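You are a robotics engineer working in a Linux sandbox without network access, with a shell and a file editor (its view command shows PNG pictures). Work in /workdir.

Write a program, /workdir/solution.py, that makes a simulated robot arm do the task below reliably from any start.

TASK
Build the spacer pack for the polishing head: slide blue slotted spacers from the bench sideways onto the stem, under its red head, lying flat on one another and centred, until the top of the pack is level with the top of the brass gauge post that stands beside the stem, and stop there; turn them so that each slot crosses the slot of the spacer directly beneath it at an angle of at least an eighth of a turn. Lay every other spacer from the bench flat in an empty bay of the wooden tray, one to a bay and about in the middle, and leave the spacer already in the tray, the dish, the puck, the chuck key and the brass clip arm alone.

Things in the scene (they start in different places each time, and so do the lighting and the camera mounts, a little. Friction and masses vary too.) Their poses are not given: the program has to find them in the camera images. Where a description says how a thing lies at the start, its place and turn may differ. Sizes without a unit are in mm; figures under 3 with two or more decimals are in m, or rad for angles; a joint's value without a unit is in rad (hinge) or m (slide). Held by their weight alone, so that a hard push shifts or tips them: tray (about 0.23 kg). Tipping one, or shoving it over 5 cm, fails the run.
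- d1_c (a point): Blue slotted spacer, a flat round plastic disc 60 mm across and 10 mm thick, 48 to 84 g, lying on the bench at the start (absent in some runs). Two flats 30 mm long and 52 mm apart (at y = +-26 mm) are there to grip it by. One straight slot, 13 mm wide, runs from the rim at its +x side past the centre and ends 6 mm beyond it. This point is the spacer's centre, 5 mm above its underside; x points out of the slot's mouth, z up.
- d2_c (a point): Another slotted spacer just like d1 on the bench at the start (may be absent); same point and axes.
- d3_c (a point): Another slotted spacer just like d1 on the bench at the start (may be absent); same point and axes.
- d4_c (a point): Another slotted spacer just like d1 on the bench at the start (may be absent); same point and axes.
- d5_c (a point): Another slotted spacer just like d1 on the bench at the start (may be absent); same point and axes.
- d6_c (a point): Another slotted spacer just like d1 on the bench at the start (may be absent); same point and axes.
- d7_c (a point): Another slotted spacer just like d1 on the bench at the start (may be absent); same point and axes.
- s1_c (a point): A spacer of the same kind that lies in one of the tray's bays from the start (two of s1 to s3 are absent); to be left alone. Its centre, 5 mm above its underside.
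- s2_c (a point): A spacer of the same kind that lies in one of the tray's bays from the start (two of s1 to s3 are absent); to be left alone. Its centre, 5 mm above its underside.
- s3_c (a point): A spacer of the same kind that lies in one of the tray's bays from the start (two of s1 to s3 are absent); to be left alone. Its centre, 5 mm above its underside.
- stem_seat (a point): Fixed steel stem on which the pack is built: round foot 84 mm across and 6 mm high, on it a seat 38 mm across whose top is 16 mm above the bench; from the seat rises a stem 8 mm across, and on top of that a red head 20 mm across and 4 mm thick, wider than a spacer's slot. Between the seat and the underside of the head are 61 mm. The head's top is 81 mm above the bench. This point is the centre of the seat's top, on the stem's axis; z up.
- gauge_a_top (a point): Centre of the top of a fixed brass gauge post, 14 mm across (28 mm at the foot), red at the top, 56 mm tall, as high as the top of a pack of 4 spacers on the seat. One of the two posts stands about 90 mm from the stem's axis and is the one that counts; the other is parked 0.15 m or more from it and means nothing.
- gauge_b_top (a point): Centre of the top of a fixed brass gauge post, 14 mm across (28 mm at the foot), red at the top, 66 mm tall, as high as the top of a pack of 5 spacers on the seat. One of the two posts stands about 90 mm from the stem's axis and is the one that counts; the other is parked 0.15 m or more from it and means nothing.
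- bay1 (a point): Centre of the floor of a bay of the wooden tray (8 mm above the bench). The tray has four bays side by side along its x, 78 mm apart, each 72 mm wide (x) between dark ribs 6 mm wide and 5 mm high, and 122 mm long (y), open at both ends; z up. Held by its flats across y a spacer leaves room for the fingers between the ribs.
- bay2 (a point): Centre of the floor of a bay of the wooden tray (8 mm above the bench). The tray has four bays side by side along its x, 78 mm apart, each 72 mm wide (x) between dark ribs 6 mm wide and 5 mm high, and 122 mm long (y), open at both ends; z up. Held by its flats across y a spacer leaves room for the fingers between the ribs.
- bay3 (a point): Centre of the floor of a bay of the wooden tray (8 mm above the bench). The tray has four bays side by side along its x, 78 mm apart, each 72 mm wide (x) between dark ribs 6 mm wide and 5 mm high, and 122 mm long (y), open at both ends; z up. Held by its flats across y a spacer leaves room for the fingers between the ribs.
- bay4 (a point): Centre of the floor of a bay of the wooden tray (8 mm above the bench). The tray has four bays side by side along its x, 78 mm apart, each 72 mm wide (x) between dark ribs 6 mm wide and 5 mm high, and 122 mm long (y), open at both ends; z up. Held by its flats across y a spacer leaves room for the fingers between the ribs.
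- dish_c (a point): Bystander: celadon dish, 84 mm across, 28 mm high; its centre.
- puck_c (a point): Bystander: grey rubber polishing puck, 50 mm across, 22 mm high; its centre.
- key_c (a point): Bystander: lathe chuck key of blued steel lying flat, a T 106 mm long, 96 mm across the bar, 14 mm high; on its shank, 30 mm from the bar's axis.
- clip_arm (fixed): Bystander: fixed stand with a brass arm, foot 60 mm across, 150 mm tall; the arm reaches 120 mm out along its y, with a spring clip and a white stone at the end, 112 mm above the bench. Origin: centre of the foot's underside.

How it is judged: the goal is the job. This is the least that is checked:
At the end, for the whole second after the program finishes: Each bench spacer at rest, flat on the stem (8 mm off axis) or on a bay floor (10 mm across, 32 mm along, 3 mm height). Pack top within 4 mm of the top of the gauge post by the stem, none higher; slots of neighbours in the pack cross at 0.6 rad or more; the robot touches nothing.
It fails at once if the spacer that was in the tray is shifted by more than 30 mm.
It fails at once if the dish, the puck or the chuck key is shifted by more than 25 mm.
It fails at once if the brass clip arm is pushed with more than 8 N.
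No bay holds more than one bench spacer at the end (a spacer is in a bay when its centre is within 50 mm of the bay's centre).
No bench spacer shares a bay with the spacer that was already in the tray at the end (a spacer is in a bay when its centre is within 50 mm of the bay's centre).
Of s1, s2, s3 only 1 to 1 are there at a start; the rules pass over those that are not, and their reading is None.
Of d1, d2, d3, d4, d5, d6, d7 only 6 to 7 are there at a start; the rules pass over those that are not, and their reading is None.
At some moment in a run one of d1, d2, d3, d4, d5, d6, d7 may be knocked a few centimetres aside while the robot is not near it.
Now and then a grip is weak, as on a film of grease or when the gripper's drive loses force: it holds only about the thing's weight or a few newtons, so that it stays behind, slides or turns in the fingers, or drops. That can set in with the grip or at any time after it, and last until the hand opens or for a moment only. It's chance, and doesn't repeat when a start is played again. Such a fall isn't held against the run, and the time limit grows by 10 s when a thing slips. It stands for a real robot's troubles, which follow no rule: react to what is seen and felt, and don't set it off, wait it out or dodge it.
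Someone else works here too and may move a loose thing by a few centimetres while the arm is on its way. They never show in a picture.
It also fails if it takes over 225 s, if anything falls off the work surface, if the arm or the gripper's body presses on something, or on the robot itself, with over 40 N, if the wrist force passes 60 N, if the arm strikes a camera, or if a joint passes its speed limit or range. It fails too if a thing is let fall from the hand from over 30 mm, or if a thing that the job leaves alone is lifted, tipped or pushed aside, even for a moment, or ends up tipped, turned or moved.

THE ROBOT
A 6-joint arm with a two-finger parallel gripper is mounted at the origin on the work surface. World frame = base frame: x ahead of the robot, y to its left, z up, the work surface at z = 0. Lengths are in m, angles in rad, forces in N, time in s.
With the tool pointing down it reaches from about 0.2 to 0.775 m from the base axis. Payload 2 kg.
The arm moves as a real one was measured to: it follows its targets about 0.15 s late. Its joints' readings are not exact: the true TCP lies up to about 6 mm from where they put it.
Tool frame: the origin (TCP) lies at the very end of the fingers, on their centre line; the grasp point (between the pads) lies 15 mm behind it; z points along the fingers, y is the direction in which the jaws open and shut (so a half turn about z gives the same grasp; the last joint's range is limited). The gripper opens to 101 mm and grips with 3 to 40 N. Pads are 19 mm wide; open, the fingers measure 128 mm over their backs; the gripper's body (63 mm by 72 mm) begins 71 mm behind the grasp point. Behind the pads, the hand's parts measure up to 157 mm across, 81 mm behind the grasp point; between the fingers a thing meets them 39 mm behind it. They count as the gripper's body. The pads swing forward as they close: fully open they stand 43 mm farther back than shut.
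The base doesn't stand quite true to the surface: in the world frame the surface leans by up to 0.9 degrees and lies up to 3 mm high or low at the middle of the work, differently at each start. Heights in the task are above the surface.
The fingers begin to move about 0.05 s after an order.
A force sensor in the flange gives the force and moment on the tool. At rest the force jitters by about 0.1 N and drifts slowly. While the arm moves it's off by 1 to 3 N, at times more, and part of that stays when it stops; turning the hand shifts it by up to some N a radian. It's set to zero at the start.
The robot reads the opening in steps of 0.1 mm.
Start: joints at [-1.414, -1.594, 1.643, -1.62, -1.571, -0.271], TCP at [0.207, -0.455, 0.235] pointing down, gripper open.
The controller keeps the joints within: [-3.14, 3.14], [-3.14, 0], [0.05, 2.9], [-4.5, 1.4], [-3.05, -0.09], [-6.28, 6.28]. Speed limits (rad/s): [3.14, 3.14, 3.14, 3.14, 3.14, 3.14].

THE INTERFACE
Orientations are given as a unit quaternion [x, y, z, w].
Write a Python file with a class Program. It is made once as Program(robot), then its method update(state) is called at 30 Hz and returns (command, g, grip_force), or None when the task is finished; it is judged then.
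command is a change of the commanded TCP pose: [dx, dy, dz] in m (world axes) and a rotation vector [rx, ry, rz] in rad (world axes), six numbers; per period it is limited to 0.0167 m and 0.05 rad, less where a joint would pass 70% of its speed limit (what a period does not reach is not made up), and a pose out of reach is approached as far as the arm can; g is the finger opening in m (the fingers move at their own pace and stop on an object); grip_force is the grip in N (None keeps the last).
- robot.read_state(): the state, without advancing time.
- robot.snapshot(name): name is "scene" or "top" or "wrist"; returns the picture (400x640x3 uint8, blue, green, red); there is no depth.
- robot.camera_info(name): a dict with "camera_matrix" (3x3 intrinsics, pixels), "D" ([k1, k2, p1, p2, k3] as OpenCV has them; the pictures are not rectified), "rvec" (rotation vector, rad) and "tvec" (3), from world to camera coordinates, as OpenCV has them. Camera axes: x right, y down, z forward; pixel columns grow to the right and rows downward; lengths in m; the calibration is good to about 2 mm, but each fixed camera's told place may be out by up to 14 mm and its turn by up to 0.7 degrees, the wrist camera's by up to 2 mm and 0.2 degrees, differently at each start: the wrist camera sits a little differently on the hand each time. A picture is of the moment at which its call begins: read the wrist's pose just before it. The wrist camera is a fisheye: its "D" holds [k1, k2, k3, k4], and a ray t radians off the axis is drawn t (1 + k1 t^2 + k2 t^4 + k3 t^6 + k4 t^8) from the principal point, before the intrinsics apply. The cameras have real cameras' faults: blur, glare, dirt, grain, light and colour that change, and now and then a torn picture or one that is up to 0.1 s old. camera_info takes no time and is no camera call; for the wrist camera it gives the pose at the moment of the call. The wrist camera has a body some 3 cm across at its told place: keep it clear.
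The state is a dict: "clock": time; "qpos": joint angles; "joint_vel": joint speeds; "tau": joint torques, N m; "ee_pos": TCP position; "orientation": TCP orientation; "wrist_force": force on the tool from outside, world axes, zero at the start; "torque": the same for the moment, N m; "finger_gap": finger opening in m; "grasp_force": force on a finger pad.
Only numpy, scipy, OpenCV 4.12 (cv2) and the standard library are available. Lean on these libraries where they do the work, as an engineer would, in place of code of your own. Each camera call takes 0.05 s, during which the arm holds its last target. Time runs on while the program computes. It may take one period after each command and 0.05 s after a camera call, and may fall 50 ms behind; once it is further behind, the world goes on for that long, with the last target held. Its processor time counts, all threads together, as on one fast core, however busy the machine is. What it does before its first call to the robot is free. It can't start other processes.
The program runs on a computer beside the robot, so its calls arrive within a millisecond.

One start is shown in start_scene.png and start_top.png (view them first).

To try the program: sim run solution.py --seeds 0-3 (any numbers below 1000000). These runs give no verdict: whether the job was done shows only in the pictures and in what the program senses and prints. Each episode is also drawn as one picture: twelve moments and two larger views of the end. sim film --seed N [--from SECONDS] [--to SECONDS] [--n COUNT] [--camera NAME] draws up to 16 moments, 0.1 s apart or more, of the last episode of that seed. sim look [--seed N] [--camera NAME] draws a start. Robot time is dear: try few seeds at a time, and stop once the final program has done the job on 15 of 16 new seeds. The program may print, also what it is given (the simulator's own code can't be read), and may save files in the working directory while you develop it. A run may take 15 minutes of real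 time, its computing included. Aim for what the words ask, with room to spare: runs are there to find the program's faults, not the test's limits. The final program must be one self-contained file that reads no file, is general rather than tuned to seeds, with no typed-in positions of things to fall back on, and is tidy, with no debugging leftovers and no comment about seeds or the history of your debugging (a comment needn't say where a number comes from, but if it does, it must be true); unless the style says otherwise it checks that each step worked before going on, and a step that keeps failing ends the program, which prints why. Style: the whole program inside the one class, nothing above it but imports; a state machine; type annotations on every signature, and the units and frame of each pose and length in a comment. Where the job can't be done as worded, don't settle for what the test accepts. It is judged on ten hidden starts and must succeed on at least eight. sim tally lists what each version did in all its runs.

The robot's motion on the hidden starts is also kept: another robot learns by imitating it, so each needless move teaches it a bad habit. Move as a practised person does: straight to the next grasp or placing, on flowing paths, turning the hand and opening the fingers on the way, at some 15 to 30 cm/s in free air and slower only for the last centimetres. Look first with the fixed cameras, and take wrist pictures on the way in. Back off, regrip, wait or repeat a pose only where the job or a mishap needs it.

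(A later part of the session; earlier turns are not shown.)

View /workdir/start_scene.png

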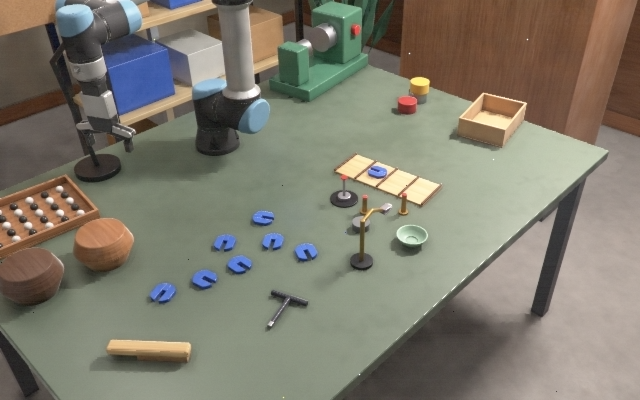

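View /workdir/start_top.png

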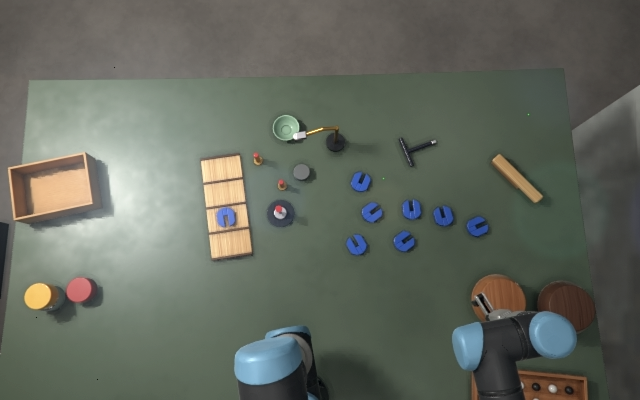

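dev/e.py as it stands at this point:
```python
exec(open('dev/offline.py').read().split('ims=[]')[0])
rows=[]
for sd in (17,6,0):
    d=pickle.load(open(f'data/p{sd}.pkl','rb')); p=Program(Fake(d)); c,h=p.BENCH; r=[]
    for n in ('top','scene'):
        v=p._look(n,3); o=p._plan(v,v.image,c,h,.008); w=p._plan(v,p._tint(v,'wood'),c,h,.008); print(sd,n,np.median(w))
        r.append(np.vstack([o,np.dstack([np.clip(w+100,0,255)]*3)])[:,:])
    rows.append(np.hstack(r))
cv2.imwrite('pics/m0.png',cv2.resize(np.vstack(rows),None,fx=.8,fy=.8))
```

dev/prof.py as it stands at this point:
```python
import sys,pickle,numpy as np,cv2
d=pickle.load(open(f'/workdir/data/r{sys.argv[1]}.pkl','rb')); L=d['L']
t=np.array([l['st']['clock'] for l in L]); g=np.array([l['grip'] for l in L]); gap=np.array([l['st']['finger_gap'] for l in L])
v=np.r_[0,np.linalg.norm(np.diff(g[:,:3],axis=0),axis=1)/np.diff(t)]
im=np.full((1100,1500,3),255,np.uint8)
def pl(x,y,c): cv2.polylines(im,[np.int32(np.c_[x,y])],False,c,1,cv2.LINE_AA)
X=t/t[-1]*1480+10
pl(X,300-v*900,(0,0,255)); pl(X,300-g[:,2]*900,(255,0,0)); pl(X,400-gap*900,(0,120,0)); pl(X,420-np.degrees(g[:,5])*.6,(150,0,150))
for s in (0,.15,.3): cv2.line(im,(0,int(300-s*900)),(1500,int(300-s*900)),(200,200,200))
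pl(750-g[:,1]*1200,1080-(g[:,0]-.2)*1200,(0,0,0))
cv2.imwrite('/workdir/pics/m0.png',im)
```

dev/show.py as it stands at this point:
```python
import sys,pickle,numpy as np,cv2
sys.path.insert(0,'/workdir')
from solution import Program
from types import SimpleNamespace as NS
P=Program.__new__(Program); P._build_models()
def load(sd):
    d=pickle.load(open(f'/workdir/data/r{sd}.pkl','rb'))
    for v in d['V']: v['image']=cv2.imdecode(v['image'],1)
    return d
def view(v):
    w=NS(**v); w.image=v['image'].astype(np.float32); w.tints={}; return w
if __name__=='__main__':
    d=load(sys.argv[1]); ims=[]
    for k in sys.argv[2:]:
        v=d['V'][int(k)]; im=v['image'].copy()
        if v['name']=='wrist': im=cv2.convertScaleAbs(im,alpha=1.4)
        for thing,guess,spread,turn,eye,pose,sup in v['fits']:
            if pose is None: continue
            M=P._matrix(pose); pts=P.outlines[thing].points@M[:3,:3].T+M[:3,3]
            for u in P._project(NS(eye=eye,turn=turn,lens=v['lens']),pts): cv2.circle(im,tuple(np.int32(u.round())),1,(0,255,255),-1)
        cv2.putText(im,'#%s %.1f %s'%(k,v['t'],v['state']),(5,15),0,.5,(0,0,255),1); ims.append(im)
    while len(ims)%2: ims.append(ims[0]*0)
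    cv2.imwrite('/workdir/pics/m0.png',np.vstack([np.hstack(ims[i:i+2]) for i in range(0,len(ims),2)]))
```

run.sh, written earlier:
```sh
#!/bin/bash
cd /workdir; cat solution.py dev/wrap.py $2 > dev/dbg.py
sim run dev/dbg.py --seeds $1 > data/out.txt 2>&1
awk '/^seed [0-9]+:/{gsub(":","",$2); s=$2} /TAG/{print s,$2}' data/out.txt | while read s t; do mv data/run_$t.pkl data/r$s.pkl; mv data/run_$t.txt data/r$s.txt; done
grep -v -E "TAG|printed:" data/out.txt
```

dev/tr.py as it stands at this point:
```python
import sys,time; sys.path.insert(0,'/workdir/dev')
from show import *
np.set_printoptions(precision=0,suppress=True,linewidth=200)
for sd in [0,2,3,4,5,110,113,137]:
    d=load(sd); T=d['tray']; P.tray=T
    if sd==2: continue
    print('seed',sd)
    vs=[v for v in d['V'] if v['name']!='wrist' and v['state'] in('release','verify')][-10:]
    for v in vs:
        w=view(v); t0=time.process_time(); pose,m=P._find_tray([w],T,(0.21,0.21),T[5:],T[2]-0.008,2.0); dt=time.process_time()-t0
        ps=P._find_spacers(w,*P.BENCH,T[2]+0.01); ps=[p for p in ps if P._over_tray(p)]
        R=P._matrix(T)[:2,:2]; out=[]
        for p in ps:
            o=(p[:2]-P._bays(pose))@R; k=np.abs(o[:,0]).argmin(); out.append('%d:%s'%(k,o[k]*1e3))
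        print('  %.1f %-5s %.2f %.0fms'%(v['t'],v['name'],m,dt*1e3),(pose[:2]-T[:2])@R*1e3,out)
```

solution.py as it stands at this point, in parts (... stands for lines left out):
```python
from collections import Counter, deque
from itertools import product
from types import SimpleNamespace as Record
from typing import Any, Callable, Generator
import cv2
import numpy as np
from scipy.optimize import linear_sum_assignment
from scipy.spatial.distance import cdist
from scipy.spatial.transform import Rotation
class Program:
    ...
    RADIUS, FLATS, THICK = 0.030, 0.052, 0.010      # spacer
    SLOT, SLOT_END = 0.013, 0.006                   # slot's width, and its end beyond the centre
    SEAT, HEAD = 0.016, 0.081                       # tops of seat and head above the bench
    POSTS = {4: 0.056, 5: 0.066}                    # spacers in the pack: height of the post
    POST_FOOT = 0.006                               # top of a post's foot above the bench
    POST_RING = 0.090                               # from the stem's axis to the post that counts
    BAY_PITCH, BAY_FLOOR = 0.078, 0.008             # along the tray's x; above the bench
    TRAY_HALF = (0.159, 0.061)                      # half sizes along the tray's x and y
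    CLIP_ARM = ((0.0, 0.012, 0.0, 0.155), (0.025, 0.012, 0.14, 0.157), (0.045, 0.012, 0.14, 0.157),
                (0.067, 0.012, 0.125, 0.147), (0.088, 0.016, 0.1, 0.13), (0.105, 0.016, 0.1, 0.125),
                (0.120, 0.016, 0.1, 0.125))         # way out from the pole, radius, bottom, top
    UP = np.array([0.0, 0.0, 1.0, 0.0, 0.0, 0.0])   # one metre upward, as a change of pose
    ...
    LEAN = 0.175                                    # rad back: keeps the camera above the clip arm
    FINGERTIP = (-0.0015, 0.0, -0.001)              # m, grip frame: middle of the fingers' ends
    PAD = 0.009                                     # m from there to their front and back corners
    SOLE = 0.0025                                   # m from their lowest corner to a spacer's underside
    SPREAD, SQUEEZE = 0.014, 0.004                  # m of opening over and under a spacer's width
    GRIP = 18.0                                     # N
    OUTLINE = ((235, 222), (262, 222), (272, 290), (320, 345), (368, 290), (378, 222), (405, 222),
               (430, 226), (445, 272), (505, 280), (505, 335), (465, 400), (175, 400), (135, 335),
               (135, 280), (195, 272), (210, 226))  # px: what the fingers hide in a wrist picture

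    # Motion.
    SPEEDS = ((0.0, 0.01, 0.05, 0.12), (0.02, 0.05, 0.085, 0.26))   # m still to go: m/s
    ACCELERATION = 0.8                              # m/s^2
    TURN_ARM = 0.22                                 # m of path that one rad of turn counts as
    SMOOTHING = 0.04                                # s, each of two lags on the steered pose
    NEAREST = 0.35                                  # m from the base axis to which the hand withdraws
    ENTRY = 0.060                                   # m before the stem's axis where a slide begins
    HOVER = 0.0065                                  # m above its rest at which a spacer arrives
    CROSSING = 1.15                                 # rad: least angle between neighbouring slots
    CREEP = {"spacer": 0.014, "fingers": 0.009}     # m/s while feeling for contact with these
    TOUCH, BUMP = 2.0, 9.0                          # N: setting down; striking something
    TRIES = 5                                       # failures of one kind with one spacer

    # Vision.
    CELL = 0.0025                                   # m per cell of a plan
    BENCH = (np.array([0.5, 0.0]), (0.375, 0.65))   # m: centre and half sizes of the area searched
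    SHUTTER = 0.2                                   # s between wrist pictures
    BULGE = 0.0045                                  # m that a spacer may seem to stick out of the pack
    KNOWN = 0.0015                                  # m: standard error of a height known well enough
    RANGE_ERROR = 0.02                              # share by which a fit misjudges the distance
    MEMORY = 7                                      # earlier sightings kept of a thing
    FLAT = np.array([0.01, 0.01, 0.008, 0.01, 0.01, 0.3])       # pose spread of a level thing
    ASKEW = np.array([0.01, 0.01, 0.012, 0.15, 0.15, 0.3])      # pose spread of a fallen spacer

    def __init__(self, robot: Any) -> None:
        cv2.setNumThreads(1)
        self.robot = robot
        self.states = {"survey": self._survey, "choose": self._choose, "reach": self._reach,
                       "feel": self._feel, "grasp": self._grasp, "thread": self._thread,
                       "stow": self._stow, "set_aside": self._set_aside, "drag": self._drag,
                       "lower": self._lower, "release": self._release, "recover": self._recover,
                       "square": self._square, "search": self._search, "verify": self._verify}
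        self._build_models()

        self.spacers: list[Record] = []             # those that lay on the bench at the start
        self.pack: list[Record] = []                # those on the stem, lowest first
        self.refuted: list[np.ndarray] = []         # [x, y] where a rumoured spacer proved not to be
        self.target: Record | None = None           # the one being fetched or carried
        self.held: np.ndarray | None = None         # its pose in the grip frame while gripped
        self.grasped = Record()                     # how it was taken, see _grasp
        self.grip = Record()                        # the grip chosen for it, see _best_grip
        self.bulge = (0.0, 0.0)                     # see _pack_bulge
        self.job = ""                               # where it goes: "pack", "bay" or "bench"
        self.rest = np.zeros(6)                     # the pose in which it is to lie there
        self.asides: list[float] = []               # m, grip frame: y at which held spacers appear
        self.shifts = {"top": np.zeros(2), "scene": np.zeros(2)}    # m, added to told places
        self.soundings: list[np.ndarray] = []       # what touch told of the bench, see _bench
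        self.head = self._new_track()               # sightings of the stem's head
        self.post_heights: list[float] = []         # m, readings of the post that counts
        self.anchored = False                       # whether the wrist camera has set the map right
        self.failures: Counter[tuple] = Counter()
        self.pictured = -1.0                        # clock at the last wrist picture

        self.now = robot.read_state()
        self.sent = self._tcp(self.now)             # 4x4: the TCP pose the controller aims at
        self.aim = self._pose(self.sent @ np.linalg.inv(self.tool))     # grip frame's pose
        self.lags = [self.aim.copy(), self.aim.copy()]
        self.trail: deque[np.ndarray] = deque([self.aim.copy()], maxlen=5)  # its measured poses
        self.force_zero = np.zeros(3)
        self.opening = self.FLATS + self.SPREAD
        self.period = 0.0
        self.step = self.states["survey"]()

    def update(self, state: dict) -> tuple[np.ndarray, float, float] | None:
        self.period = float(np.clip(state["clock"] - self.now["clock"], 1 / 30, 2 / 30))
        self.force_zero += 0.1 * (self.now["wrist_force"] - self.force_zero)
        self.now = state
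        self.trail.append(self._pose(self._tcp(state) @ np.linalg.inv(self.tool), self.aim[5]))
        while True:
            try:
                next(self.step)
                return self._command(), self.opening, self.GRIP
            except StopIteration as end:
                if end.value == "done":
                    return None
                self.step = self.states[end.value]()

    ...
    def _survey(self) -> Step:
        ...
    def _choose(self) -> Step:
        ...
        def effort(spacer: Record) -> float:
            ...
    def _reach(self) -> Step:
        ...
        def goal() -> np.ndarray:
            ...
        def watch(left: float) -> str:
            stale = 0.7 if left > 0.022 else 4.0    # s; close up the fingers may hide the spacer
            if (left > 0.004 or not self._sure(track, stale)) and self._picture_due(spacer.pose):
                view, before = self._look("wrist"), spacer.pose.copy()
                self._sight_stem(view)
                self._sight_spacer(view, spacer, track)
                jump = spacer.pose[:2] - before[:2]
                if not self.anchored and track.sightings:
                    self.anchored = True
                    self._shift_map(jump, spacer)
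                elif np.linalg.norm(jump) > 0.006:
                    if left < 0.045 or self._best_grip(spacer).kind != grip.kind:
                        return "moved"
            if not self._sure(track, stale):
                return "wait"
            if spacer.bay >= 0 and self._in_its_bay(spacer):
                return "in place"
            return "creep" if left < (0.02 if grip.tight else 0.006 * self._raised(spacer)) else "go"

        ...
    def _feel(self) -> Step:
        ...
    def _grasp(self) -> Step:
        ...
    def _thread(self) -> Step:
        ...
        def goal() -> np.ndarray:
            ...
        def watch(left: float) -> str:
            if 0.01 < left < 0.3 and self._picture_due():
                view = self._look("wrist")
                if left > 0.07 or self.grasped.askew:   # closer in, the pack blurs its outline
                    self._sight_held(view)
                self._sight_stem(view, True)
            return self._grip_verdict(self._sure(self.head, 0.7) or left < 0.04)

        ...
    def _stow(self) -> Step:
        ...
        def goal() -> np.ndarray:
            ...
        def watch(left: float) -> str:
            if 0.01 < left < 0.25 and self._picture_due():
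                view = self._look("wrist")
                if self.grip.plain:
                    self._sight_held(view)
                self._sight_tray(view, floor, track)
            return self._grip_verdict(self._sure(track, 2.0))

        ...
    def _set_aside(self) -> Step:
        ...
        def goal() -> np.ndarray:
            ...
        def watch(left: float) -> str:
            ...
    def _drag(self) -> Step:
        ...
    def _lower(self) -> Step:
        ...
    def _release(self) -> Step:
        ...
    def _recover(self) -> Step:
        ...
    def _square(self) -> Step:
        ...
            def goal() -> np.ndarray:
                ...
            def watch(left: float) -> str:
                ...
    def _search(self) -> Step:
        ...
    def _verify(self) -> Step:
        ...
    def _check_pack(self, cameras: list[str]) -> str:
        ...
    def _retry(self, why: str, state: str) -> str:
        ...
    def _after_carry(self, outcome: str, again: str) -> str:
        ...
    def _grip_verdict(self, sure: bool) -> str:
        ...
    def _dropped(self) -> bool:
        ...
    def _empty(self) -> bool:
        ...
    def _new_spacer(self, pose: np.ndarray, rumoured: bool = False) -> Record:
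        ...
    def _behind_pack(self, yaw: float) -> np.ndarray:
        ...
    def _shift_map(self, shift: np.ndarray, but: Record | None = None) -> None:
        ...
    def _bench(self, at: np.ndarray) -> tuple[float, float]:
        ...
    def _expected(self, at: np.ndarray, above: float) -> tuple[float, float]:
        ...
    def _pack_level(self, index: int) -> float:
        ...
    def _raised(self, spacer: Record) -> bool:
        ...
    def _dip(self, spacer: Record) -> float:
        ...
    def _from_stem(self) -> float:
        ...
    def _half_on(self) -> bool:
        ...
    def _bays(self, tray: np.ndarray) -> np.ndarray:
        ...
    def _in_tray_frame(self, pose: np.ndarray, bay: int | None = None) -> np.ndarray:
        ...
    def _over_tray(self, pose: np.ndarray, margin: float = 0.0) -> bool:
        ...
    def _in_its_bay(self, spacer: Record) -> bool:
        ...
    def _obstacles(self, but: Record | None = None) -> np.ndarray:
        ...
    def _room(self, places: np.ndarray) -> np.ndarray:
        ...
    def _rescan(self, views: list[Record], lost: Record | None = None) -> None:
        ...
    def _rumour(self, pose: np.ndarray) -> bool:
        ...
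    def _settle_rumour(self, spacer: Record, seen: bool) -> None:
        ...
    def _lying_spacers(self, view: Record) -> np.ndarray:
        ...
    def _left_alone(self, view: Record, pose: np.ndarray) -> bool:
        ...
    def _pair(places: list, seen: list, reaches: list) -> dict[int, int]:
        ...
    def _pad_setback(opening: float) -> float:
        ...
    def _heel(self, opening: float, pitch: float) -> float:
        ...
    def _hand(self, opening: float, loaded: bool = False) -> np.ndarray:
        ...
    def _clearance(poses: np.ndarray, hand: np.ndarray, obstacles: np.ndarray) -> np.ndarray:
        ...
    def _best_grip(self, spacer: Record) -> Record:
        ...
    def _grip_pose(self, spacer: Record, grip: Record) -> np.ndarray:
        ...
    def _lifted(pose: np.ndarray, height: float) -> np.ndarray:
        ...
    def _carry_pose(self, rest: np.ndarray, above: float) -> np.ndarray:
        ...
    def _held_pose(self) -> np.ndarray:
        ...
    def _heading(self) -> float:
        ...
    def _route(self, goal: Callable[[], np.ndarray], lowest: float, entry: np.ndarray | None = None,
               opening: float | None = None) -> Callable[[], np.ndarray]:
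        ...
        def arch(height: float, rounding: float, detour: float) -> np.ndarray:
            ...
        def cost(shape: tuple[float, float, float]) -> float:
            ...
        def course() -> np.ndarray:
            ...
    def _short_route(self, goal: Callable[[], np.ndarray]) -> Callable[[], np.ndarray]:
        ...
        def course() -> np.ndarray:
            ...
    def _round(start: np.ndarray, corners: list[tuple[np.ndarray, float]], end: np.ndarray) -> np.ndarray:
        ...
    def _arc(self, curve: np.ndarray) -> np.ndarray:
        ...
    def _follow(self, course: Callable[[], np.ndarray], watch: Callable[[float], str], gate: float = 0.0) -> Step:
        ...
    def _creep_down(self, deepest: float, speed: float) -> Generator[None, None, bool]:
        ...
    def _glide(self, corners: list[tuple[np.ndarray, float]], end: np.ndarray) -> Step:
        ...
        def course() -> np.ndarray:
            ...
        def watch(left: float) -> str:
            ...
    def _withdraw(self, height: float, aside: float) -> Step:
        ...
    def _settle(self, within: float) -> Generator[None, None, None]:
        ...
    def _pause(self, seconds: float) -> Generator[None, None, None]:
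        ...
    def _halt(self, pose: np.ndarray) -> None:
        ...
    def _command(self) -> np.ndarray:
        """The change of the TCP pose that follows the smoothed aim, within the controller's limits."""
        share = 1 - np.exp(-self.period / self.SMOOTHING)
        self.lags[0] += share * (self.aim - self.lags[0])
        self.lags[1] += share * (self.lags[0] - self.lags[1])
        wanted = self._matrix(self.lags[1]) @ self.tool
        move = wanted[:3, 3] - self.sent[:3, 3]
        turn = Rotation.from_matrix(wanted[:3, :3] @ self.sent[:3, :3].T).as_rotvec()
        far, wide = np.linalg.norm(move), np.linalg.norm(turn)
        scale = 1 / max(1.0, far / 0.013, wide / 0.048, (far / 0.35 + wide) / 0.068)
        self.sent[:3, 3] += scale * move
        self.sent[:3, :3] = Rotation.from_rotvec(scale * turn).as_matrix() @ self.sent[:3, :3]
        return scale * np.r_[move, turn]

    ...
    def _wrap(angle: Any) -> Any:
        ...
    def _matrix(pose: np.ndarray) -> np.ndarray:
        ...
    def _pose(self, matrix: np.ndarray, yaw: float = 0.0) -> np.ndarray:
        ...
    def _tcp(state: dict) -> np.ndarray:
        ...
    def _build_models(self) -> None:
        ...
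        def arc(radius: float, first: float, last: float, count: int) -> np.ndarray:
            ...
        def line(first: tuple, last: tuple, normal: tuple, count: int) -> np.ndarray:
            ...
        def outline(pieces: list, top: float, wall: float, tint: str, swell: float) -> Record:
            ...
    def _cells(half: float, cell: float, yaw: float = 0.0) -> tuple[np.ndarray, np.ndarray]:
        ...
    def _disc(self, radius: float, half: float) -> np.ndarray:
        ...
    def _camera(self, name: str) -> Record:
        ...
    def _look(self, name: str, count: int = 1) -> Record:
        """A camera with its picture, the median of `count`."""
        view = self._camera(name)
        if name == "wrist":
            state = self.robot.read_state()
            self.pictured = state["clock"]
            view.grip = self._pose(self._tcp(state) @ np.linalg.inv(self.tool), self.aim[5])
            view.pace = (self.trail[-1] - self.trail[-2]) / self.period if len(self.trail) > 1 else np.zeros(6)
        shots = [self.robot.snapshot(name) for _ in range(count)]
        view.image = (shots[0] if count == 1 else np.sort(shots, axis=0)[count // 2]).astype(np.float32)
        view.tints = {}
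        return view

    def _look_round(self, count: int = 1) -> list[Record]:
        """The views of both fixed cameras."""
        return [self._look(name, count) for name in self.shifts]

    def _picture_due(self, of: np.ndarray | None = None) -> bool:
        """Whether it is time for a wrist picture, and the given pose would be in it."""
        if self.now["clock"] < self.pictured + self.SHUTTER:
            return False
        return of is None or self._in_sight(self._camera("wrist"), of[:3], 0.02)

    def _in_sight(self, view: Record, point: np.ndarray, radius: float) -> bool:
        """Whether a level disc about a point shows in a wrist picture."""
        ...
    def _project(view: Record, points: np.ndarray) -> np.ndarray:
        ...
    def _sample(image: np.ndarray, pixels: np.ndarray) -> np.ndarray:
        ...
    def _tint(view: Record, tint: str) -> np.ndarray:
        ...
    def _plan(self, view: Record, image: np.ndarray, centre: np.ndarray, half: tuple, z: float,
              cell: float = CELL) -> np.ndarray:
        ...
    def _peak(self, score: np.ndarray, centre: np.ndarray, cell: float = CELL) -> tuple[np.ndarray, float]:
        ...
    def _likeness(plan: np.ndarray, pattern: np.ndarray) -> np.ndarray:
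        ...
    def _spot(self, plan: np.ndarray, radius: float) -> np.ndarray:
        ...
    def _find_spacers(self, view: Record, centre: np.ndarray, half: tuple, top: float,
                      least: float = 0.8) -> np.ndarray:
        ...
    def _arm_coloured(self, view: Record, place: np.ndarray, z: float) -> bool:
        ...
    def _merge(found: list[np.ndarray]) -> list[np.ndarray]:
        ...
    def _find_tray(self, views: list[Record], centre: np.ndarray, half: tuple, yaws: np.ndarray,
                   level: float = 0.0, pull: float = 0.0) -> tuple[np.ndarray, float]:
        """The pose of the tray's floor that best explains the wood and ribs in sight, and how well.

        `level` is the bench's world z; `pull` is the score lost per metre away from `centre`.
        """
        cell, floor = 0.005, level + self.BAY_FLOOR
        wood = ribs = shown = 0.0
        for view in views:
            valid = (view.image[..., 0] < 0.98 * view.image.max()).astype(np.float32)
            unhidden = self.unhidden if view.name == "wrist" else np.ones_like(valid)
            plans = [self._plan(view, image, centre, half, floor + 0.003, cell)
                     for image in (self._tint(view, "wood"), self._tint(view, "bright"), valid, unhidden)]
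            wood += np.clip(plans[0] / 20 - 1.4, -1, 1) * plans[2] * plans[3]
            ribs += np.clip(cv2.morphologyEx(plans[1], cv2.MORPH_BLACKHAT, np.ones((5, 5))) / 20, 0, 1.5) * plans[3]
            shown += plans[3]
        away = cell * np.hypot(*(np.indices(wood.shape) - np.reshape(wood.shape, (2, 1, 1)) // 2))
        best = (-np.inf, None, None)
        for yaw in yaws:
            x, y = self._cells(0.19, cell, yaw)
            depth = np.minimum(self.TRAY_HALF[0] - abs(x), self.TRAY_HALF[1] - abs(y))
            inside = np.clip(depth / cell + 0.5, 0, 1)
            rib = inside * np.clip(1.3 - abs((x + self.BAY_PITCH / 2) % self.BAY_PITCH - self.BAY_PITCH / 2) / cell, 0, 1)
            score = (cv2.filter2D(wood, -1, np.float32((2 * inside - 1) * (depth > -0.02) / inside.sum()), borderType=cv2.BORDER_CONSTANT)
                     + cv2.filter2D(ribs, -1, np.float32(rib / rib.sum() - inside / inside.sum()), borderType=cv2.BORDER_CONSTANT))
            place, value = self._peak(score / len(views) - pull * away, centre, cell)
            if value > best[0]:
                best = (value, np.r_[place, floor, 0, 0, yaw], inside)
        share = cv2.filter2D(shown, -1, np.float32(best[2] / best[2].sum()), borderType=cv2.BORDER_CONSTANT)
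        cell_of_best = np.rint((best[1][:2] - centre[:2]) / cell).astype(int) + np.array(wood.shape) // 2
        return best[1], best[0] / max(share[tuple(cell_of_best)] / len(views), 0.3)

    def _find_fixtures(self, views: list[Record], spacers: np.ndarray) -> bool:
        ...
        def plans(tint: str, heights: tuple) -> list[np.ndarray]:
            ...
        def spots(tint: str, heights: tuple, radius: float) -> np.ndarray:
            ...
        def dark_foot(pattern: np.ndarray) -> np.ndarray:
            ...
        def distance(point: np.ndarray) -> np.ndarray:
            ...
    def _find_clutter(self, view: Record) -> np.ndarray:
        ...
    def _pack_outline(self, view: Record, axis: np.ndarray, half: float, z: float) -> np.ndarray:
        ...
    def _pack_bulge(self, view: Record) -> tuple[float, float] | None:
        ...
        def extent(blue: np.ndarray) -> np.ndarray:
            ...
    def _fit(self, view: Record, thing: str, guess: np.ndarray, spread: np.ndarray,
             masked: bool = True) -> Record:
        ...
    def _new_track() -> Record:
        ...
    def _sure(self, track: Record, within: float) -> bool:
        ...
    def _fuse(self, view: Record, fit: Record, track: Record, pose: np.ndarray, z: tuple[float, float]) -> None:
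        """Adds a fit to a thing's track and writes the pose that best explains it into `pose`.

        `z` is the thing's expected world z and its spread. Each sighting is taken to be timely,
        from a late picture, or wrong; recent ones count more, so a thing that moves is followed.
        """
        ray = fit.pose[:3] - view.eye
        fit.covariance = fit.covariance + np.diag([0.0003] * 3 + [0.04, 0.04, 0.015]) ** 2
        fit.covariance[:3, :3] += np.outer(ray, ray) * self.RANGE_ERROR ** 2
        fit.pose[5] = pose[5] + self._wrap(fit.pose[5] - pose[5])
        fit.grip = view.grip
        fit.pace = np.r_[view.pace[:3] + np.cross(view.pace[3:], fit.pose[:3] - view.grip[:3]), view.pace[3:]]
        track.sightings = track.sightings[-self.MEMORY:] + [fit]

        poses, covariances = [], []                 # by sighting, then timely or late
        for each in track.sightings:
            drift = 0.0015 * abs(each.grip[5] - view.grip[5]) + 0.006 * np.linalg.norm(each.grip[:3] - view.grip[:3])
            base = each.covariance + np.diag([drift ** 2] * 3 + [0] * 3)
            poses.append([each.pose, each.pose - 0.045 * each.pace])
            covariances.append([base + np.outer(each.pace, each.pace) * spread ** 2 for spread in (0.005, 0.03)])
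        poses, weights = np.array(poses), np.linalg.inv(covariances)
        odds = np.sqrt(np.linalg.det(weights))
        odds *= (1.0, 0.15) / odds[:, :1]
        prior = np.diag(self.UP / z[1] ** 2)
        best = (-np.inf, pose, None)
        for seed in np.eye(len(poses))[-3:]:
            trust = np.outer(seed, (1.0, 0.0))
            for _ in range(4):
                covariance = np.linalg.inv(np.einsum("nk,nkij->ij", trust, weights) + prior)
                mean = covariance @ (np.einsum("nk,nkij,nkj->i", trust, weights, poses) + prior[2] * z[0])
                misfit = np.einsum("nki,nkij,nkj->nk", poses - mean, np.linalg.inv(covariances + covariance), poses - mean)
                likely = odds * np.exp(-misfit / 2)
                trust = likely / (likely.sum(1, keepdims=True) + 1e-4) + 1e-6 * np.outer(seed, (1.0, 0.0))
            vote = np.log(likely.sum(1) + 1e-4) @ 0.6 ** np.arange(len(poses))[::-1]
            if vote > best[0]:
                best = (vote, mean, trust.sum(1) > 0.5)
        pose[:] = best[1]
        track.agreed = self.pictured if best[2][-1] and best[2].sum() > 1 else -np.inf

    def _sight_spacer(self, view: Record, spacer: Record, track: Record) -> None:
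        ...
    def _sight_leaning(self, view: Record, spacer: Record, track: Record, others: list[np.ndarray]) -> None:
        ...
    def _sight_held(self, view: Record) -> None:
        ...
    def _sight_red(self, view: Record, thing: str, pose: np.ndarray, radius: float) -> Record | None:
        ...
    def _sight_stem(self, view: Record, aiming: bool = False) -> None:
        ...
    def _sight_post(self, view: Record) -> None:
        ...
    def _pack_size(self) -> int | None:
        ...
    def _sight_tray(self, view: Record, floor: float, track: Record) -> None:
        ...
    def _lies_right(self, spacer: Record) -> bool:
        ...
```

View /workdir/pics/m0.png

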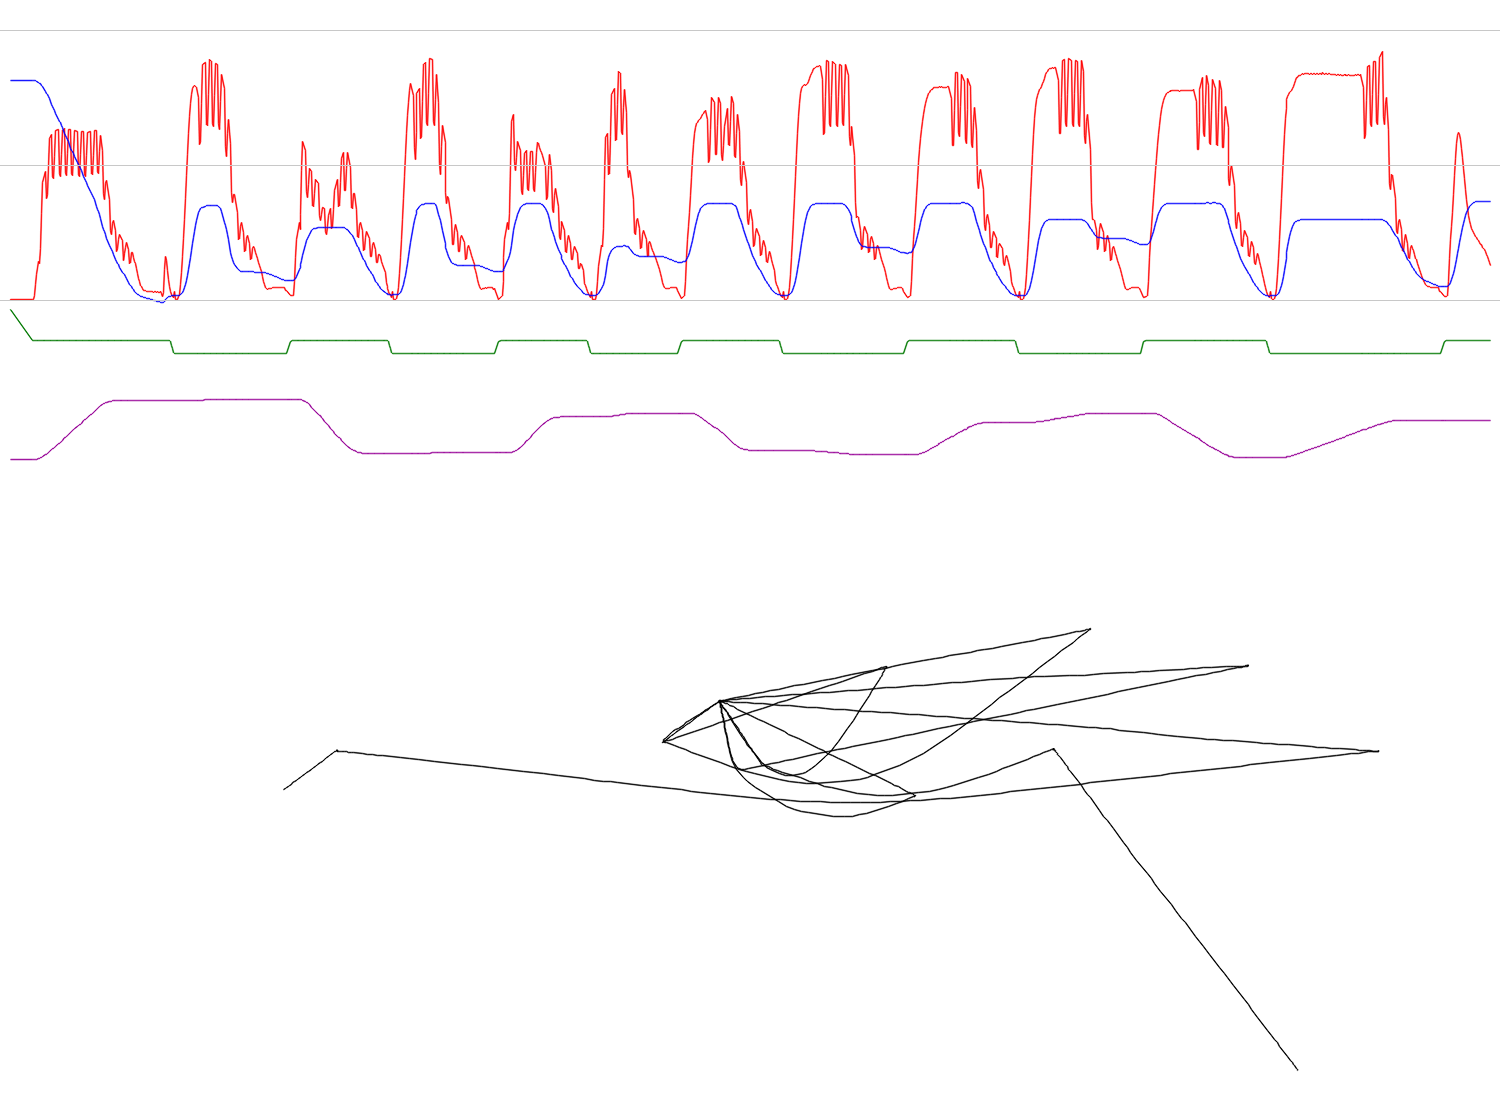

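```bash
cd /workdir && cat > /tmp/e.py <<'EOF'
exec(open('dev/ed.py').read())
rep('''        self.period = float(np.clip(state["clock"] - self.now["clock"], 1 / 30, 2 / 30))
''','''        self.period, interval = self.TICK, max(state["clock"] - self.now["clock"], self.TICK)
''')
rep('''self.aim[5]))
        while True:
''','''self.aim[5]))
        self.pace = (self.trail[-1] - self.trail[-2]) / interval
        while True:
''')
rep('''            view.pace = (self.trail[-1] - self.trail[-2]) / self.period if len(self.trail) > 1 else np.zeros(6)
''','''            self.period = self.TICK + self.EXPOSURE
''')
rep('view.pace[:3] + np.cross(view.pace[3:], fit.pose[:3] - view.grip[:3]), view.pace[3:]]','self.pace[:3] + np.cross(self.pace[3:], fit.pose[:3] - view.grip[:3]), self.pace[3:]]')
rep('''        self.period = 0.0
''','''        self.pace = np.zeros(6)                     # their rate of change, per s
        self.period = self.TICK                     # s since the last command
''')
rep('''    SHUTTER = 0.2                                   # s between wrist pictures
''','''    EXPOSURE = 0.05                                 # s that a picture takes
    SHUTTER = ((0.1, 0.2), (0.2, 0.4))              # m still to go: s between wrist pictures
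''')
rep('''    SPEEDS = (''','''    TICK = 1 / 30                                   # s per control period
    SPEEDS = (''')
rep('''    def _picture_due(self, of: np.ndarray | None = None) -> bool:
        """Whether it is time for a wrist picture, and the given pose would be in it."""
        if self.now["clock"] < self.pictured + self.SHUTTER:''','''    def _picture_due(self, left: float, of: np.ndarray | None = None) -> bool:
        """Whether it is time for a wrist picture with this way still to go, and the given pose would be in it."""
        if self.now["clock"] < self.pictured + np.interp(left, *self.SHUTTER):''')
s=s.replace('self._picture_due()','self._picture_due(left)').replace('self._picture_due(spacer.pose)','self._picture_due(left, spacer.pose)')
rep('far / 0.013,','far / 0.016,')
rep('''                elif np.linalg.norm(jump) > 0.006:
                    if left < 0.045 or self._best_grip(spacer).kind != grip.kind:
                        return "moved"
''','''                elif np.linalg.norm(jump) > 0.006:  # low down, a sidestep could strike the spacer
                    if left < min(0.045, 0.012 + 2 * np.linalg.norm(jump)) or self._best_grip(spacer).kind != grip.kind:
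                        return "moved"
''')
rep('''        cell_of_best = np.rint((best[1][:2] - centre[:2]) / cell).astype(int) + np.array(wood.shape) // 2
''','''        cell_of_best = ((best[1][:2] - centre[:2]) / cell).astype(int) + np.array(wood.shape) // 2
''')
save()
EOF
python3 /tmp/e.py; dev/run.sh 204-205; python3 dev/prof.py 204; awk 'length>120{print FILENAME": "FNR": "length}' solution.py
```

View /workdir/pics/m0.png

```text
seed 204: ran (51.24 s, 0.42 s of it while the program computed)
  peaks (forces smoothed over 0.04 s; joint_speed as a share of its limit): {'wrist_N': 14.83, 'joint_speed': 0.49}; upsets: ['d1 knocked at 19.3 s']
    a spacer lies 0.056 m from where it was
    done: 4 on the stem, 2 in the tray
    post [56.  54.9 55.5 55.2 54.8 54.9 55.8 55.4 55.8 56.5 55.7 55.2 55.7 55.  55.9] 4
    soundings [1. 0. 0. 0. 0. 0. 0.] res [ 0.  -0.6  0.1 -0.1 -0.3  0.5  0.1] pack yaw [-31.  37. -60.   9.] off [0.7 1.1 1.  1.1]
seed 205: ran (58.97 s, 0.5 s of it while the program computed)
  peaks (forces smoothed over 0.04 s; joint_speed as a share of its limit): {'wrist_N': 20.36, 'joint_speed': 0.39}; upsets: ['d1 was moved 21 mm at 1.8 s', 'd1 knocked at 14.6 s']
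    a spacer lies 0.021 m from where it was
    a spacer lies 0.048 m from where it was
    a spacer lies 0.023 m from where it was
    52.7 s: a spacer is out of place
    a spacer lies 0.023 m from where it was
    54.2 s: a spacer is out of place
    a spacer lies 0.025 m from where it was
    55.7 s: a spacer is out of place
    done: 4 on the stem, 2 in the tray
    post [55.7 56.8 55.2 56.4 56.1 56.1 56.4 56.7 56.9 57.5 56.4 55.  55.5 56.1] 4
    soundings [1. 1. 0. 0. 0. 0. 0.] res [ 0.1 -0.1 -0.1 -0.3  0.  -0.   0.2] pack yaw [-33.  33. 100. -12.] off [1.1 2.1 5.6 0.9]
seed 204 drawn, picture: /workdir/pics/film_55_204.png
seed 205 drawn, picture: /workdir/pics/film_55_205.png
2 run
solution.py: 359: 122
solution.py: 605: 130
solution.py: 1026: 135
solution.py: 1028: 125
solution.py: 1201: 122
solution.py: 1202: 138
solution.py: 1203: 131
solution.py: 1216: 125
solution.py: 1239: 127
solution.py: 1248: 122
solution.py: 1298: 123
solution.py: 1332: 127
solution.py: 1385: 123
solution.py: 1396: 122
solution.py: 1417: 129
solution.py: 1423: 135
solution.py: 1459: 136
solution.py: 1460: 146
solution.py: 1514: 127
```

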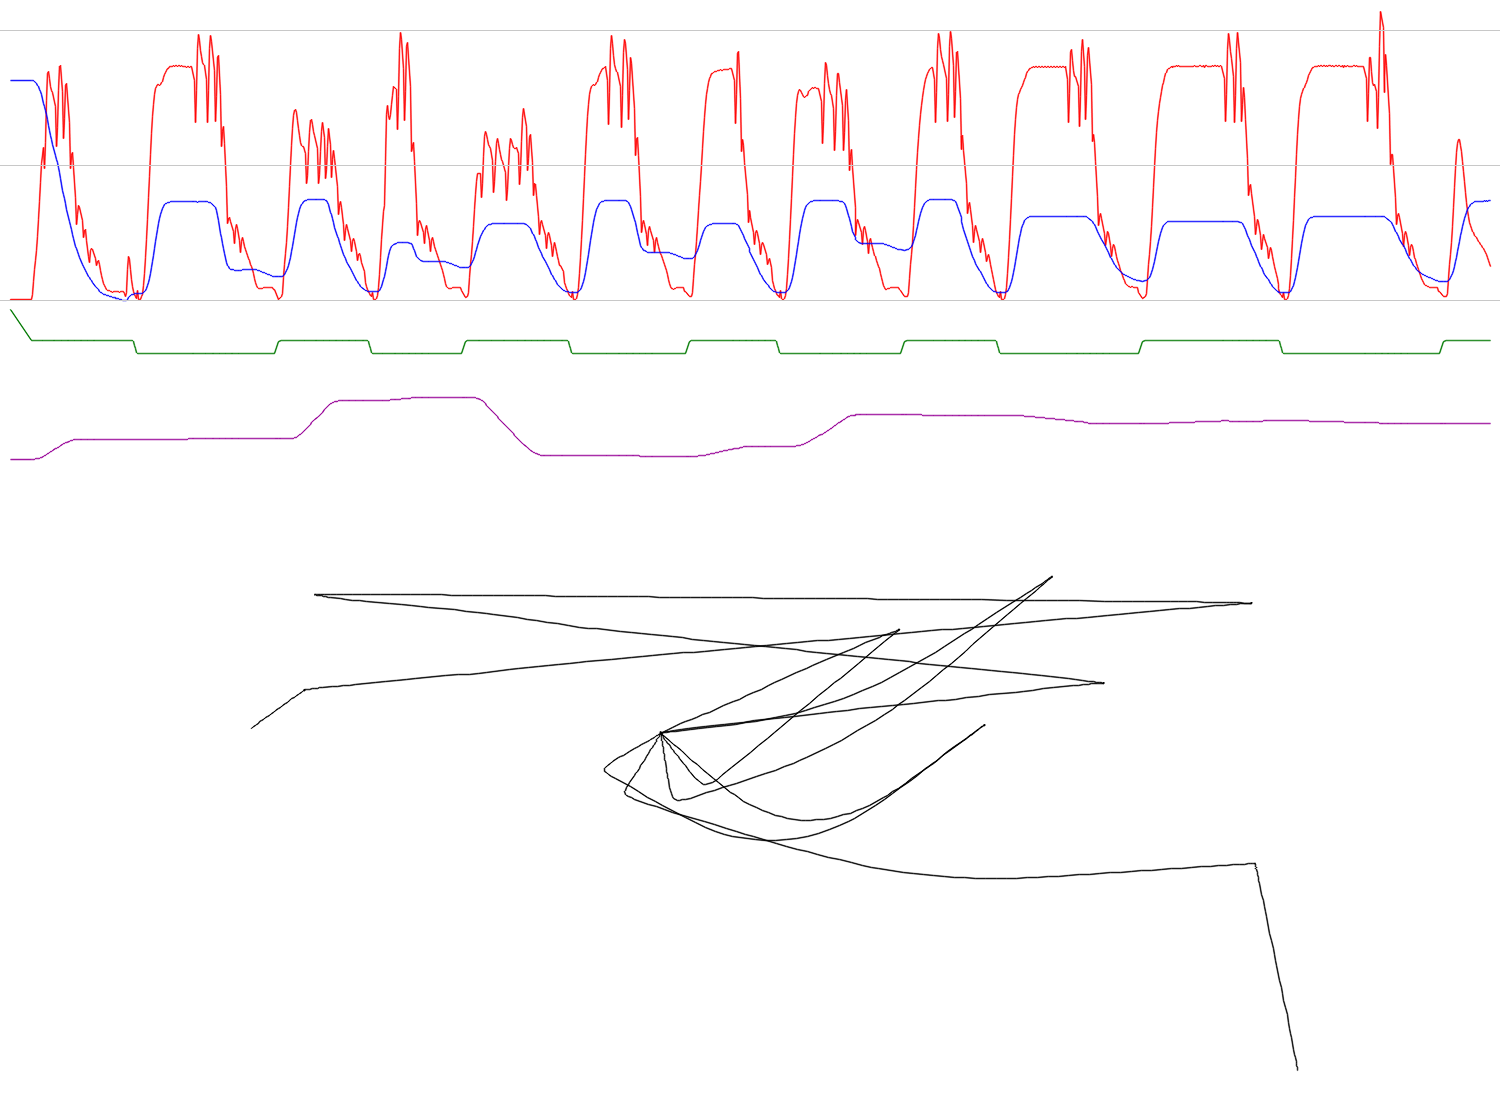

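```bash
cd /workdir && awk '$1>48' data/r205.txt | grep -vE "post|foot|head" | cut -c1-130 | head -70; sed -i 's/for sd in \[0,2,3,4,5,110,113,137\]:/for sd in sys.argv[1:]:/' dev/tr.py; python3 dev/tr.py 205; python3 - <<'EOF'
import sys; sys.path.insert(0,'dev')
from show import *
d=load(205); T=d['tray']
vs=[v for v in d['V'] if v['name']!='wrist' and v['t']>52][1:7]
cv2.imwrite('pics/m0.png',np.hstack([P._plan(view(v),v['image'],T,(0.22,0.11),T[2]+.01,0.001) for v in vs]))
EOF
```

View /workdir/pics/m0.png

```text
48.54    fit #102 held [-0.2 0.5 -0.4 0.0 0.0 0.0] sup 0.94 shown 1.00
48.54    tray wrist [476.4 306.4 11.4 0.0 0.0 7.1] 1.36
48.54       fused [476.4 306.3 11.4 0.0 -0.0 7.1] False zprior 11.4 0.5
48.89    fit #103 held [-0.1 0.5 -0.4 0.0 0.0 0.0] sup 0.95 shown 1.00
48.89    tray wrist [475.4 315.2 11.4 0.0 0.0 7.1] 1.67
48.89       fused [474.9 312.4 11.4 0.0 -0.0 7.1] True zprior 11.4 0.5
49.11    fit #104 held [-0.2 0.5 -0.4 0.0 0.0 0.0] sup 0.95 shown 1.00
49.11    tray wrist [475.0 327.0 11.4 0.0 0.0 4.3] 1.82
49.11       fused [474.6 312.6 11.4 -0.0 0.0 6.4] True zprior 11.4 0.5
49.33    fit #105 held [-0.3 0.4 -0.4 0.0 0.0 0.0] sup 0.95 shown 1.00
49.33    tray wrist [475.9 319.0 11.4 0.0 0.0 6.4] 1.73
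49.33       fused [474.1 316.9 11.4 -0.0 0.0 6.3] True zprior 11.4 0.5
49.54    fit #106 held [-0.2 0.5 -0.4 0.0 0.0 -0.0] sup 0.86 shown 1.00
49.54    tray wrist [476.9 321.1 11.4 0.0 0.0 6.3] 0.88
49.54       fused [474.3 319.1 11.4 -0.0 0.0 6.3] True zprior 11.4 0.5
49.76    fit #107 held [-0.2 0.5 -0.4 0.0 0.0 0.0] sup 0.80 shown 1.00
49.76    tray wrist [476.1 319.5 11.4 0.0 0.0 6.3] 0.84
49.76       fused [474.4 319.0 11.4 -0.0 0.0 6.3] True zprior 11.4 0.5
49.98    fit #108 held [-0.2 0.6 -0.4 0.0 0.0 -0.0] sup 0.88 shown 1.00
49.98    tray wrist [477.9 319.6 11.4 0.0 0.0 6.3] 1.12
49.98       fused [474.9 319.1 11.4 -0.0 -0.0 6.3] True zprior 11.4 0.5
50.33 == lower aim [591.5 331.4 24.3 -0.0 -0.0 6.3] err [-0.2 -0.0 6.0 -0.0 0.0 0.0] grip 0 held [-0.2 0.5 -0.4 0.0 0.0 0.0] gap 5
51.02 == release aim [591.5 331.4 17.6 -0.0 -0.0 6.3] err [0.1 0.0 -0.2 0.0 -0.0 0.0] grip 0 held [-0.2 0.5 -0.4 0.0 0.0 0.0] gap 
51.19    fit #111 spacer [592.1 331.8 17.4 -0.0 -0.0 6.8] sup 1.00 shown 1.00
51.19    fit #111 spacer [592.0 331.9 17.5 -0.0 -0.0 6.6] sup 1.00 shown 1.00
51.19 LIES True bay off 0.8 [592.1 331.8 16.4 0.0 0.0 6.3]
51.19    tray top [471.9 310.4 10.8 0.0 0.0 6.3] 0.75
51.19    tray scene [471.4 303.1 10.8 0.0 0.0 6.3] 0.75
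51.19 == choose aim [591.5 331.4 17.6 -0.0 -0.0 6.3] err [-0.0 0.0 -0.5 -0.0 0.0 0.0] grip 0 held None gap 64.7 gf 0.0 grasped {'s
51.19 == verify aim [591.5 331.4 17.6 -0.0 -0.0 6.3] err [-0.0 0.0 -0.5 -0.0 0.0 0.0] grip 0 held None gap 64.7 gf 0.0 grasped {'s
52.74 BULGE #112 top 4 100 2.2
52.74    tray top [473.2 313.5 10.8 0.0 0.0 6.3] 0.41
52.74    tray scene [471.2 303.8 10.8 0.0 0.0 6.3] 0.73
52.74 RETRY a spacer is out of place choose
52.74 == choose aim [562.2 383.8 110.0 -0.0 -0.0 6.3] err [2.8 -5.0 -0.0 0.0 0.0 0.0] grip 0 held None gap 66.0 gf 0.0 grasped {'s
52.74 == reach aim [562.2 383.8 110.0 -0.0 -0.0 6.3] err [2.8 -5.0 -0.0 0.0 0.0 0.0] grip 0 held None gap 66.0 gf 0.0 grasped {'sh
52.74    fit #115 spacer [591.5 330.9 15.1 -3.8 0.1 6.6] sup 1.00 shown 1.00
52.74       fused [591.5 330.8 14.7 -3.8 0.1 6.6] False zprior 8.7 20.0
53.11    fit #116 spacer [591.7 330.9 15.6 -3.5 -0.5 6.7] sup 1.00 shown 1.00
53.11       fused [591.5 330.8 15.1 -3.7 -0.2 6.6] True zprior 8.7 20.0
53.11 == choose aim [572.6 364.9 97.3 -0.0 -0.0 6.4] err [-8.1 15.6 10.3 0.0 -0.0 -0.1] grip 0 held None gap 66.0 gf 0.0 grasped {
53.11 == verify aim [572.6 364.9 97.3 -0.0 -0.0 6.4] err [-8.1 15.6 10.3 0.0 -0.0 -0.1] grip 0 held None gap 66.0 gf 0.0 grasped {
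54.19 BULGE #117 top 4 100 1.3
54.19    tray top [474.8 309.5 10.8 0.0 0.0 6.3] 0.35
54.19    tray scene [471.8 304.4 10.8 0.0 0.0 6.3] 0.69
54.19 RETRY a spacer is out of place choose
54.19 == choose aim [540.3 415.5 110.0 -0.0 -0.0 6.4] err [3.3 -5.1 0.0 0.0 0.0 0.0] grip 0 held None gap 66.0 gf 0.0 grasped {'sh
54.19 == reach aim [540.3 415.5 110.0 -0.0 -0.0 6.4] err [3.3 -5.1 0.0 0.0 0.0 0.0] grip 0 held None gap 66.0 gf 0.0 grasped {'sha
54.19    fit #120 spacer [591.6 330.5 15.0 -5.0 1.1 5.0] sup 0.91 shown 1.00
54.19       fused [591.5 330.3 14.5 -5.0 1.1 5.0] False zprior 8.7 20.0
54.62    fit #121 spacer [591.6 330.2 14.3 -3.0 0.5 5.8] sup 0.93 shown 1.00
54.62       fused [591.5 330.2 14.3 -4.0 0.8 5.4] True zprior 8.7 20.0
54.62 == choose aim [559.6 383.4 100.0 -0.0 -0.0 5.9] err [-14.3 24.2 7.4 0.0 -0.0 0.4] grip 0 held None gap 66.0 gf 0.0 grasped {
54.62 == verify aim [559.6 383.4 100.0 -0.0 -0.0 5.9] err [-14.3 24.2 7.4 0.0 -0.0 0.4] grip 0 held None gap 66.0 gf 0.0 grasped {
55.71 BULGE #122 top 4 100 1.0
55.71    tray top [474.5 307.0 10.8 0.0 0.0 6.3] 0.49
55.71    tray scene [471.2 303.7 10.8 0.0 0.0 6.3] 0.69
55.71 RETRY a spacer is out of place choose
55.71 == choose aim [525.7 432.9 110.0 -0.0 -0.0 5.9] err [3.1 -4.5 0.0 0.0 0.0 0.0] grip 0 held None gap 66.0 gf 0.0 grasped {'sh
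55.71 == reach aim [525.7 432.9 110.0 -0.0 -0.0 5.9] err [3.1 -4.5 0.0 0.0 0.0 0.0] grip 0 held None gap 66.0 gf 0.0 grasped {'sha
55.71    fit #125 spacer [591.5 329.7 13.5 -3.4 0.7 6.1] sup 0.86 shown 1.00
55.71       fused [591.5 329.6 13.1 -3.4 0.7 6.1] False zprior 8.7 20.0
56.17    fit #126 spacer [591.8 331.2 17.9 -1.7 0.7 5.2] sup 0.92 shown 1.00
56.17       fused [591.6 330.3 15.1 -2.6 0.7 5.7] True zprior 8.7 20.0
56.17 == choose aim [550.4 394.1 100.0 -0.0 -0.0 5.9] err [-17.7 28.1 7.2 0.0 -0.0 -0.1] grip 0 held None gap 66.0 gf 0.0 grasped 
56.17 == verify aim [550.4 394.1 100.0 -0.0 -0.0 5.9] err [-17.7 28.1 7.2 0.0 -0.0 -0.1] grip 0 held None gap 66.0 gf 0.0 grasped 
57.26 BULGE #127 top 4 100 0.4
57.26    tray top [474.1 311.3 10.8 0.0 0.0 6.3] 0.55
57.26    tray scene [471.1 304.6 10.8 0.0 0.0 6.3] 0.75
seed 205
  54.2 top   0.34 17ms [ -1. -10.] []
  54.2 scene 0.67 33ms [ -4. -21.] ['1:[-2. 22.]', '2:[ 0. 41.]', '3:[ 3. 24.]']
  55.7 top   0.47 30ms [ -2. -12.] []
  55.7 top   0.47 32ms [ -2. -12.] []
  55.7 scene 0.65 32ms [ -5. -15.] ['1:[-3. 19.]', '2:[ 3. 32.]', '3:[ 4. 18.]']
  57.3 top   0.50 32ms [-2. -8.] ['3:[0. 1.]']
  57.3 top   0.54 32ms [-2. -8.] ['3:[-0.  1.]']
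  57.3 scene 0.71 32ms [ -5. -14.] ['1:[-1. 15.]', '2:[ 3. 31.]', '3:[ 4. 17.]']
  57.3 top   0.54 42ms [-2. -8.] ['3:[-0.  1.]']
  57.3 scene 0.70 31ms [ -5. -14.] ['1:[-1. 15.]', '2:[ 3. 31.]', '3:[ 4. 18.]']
```

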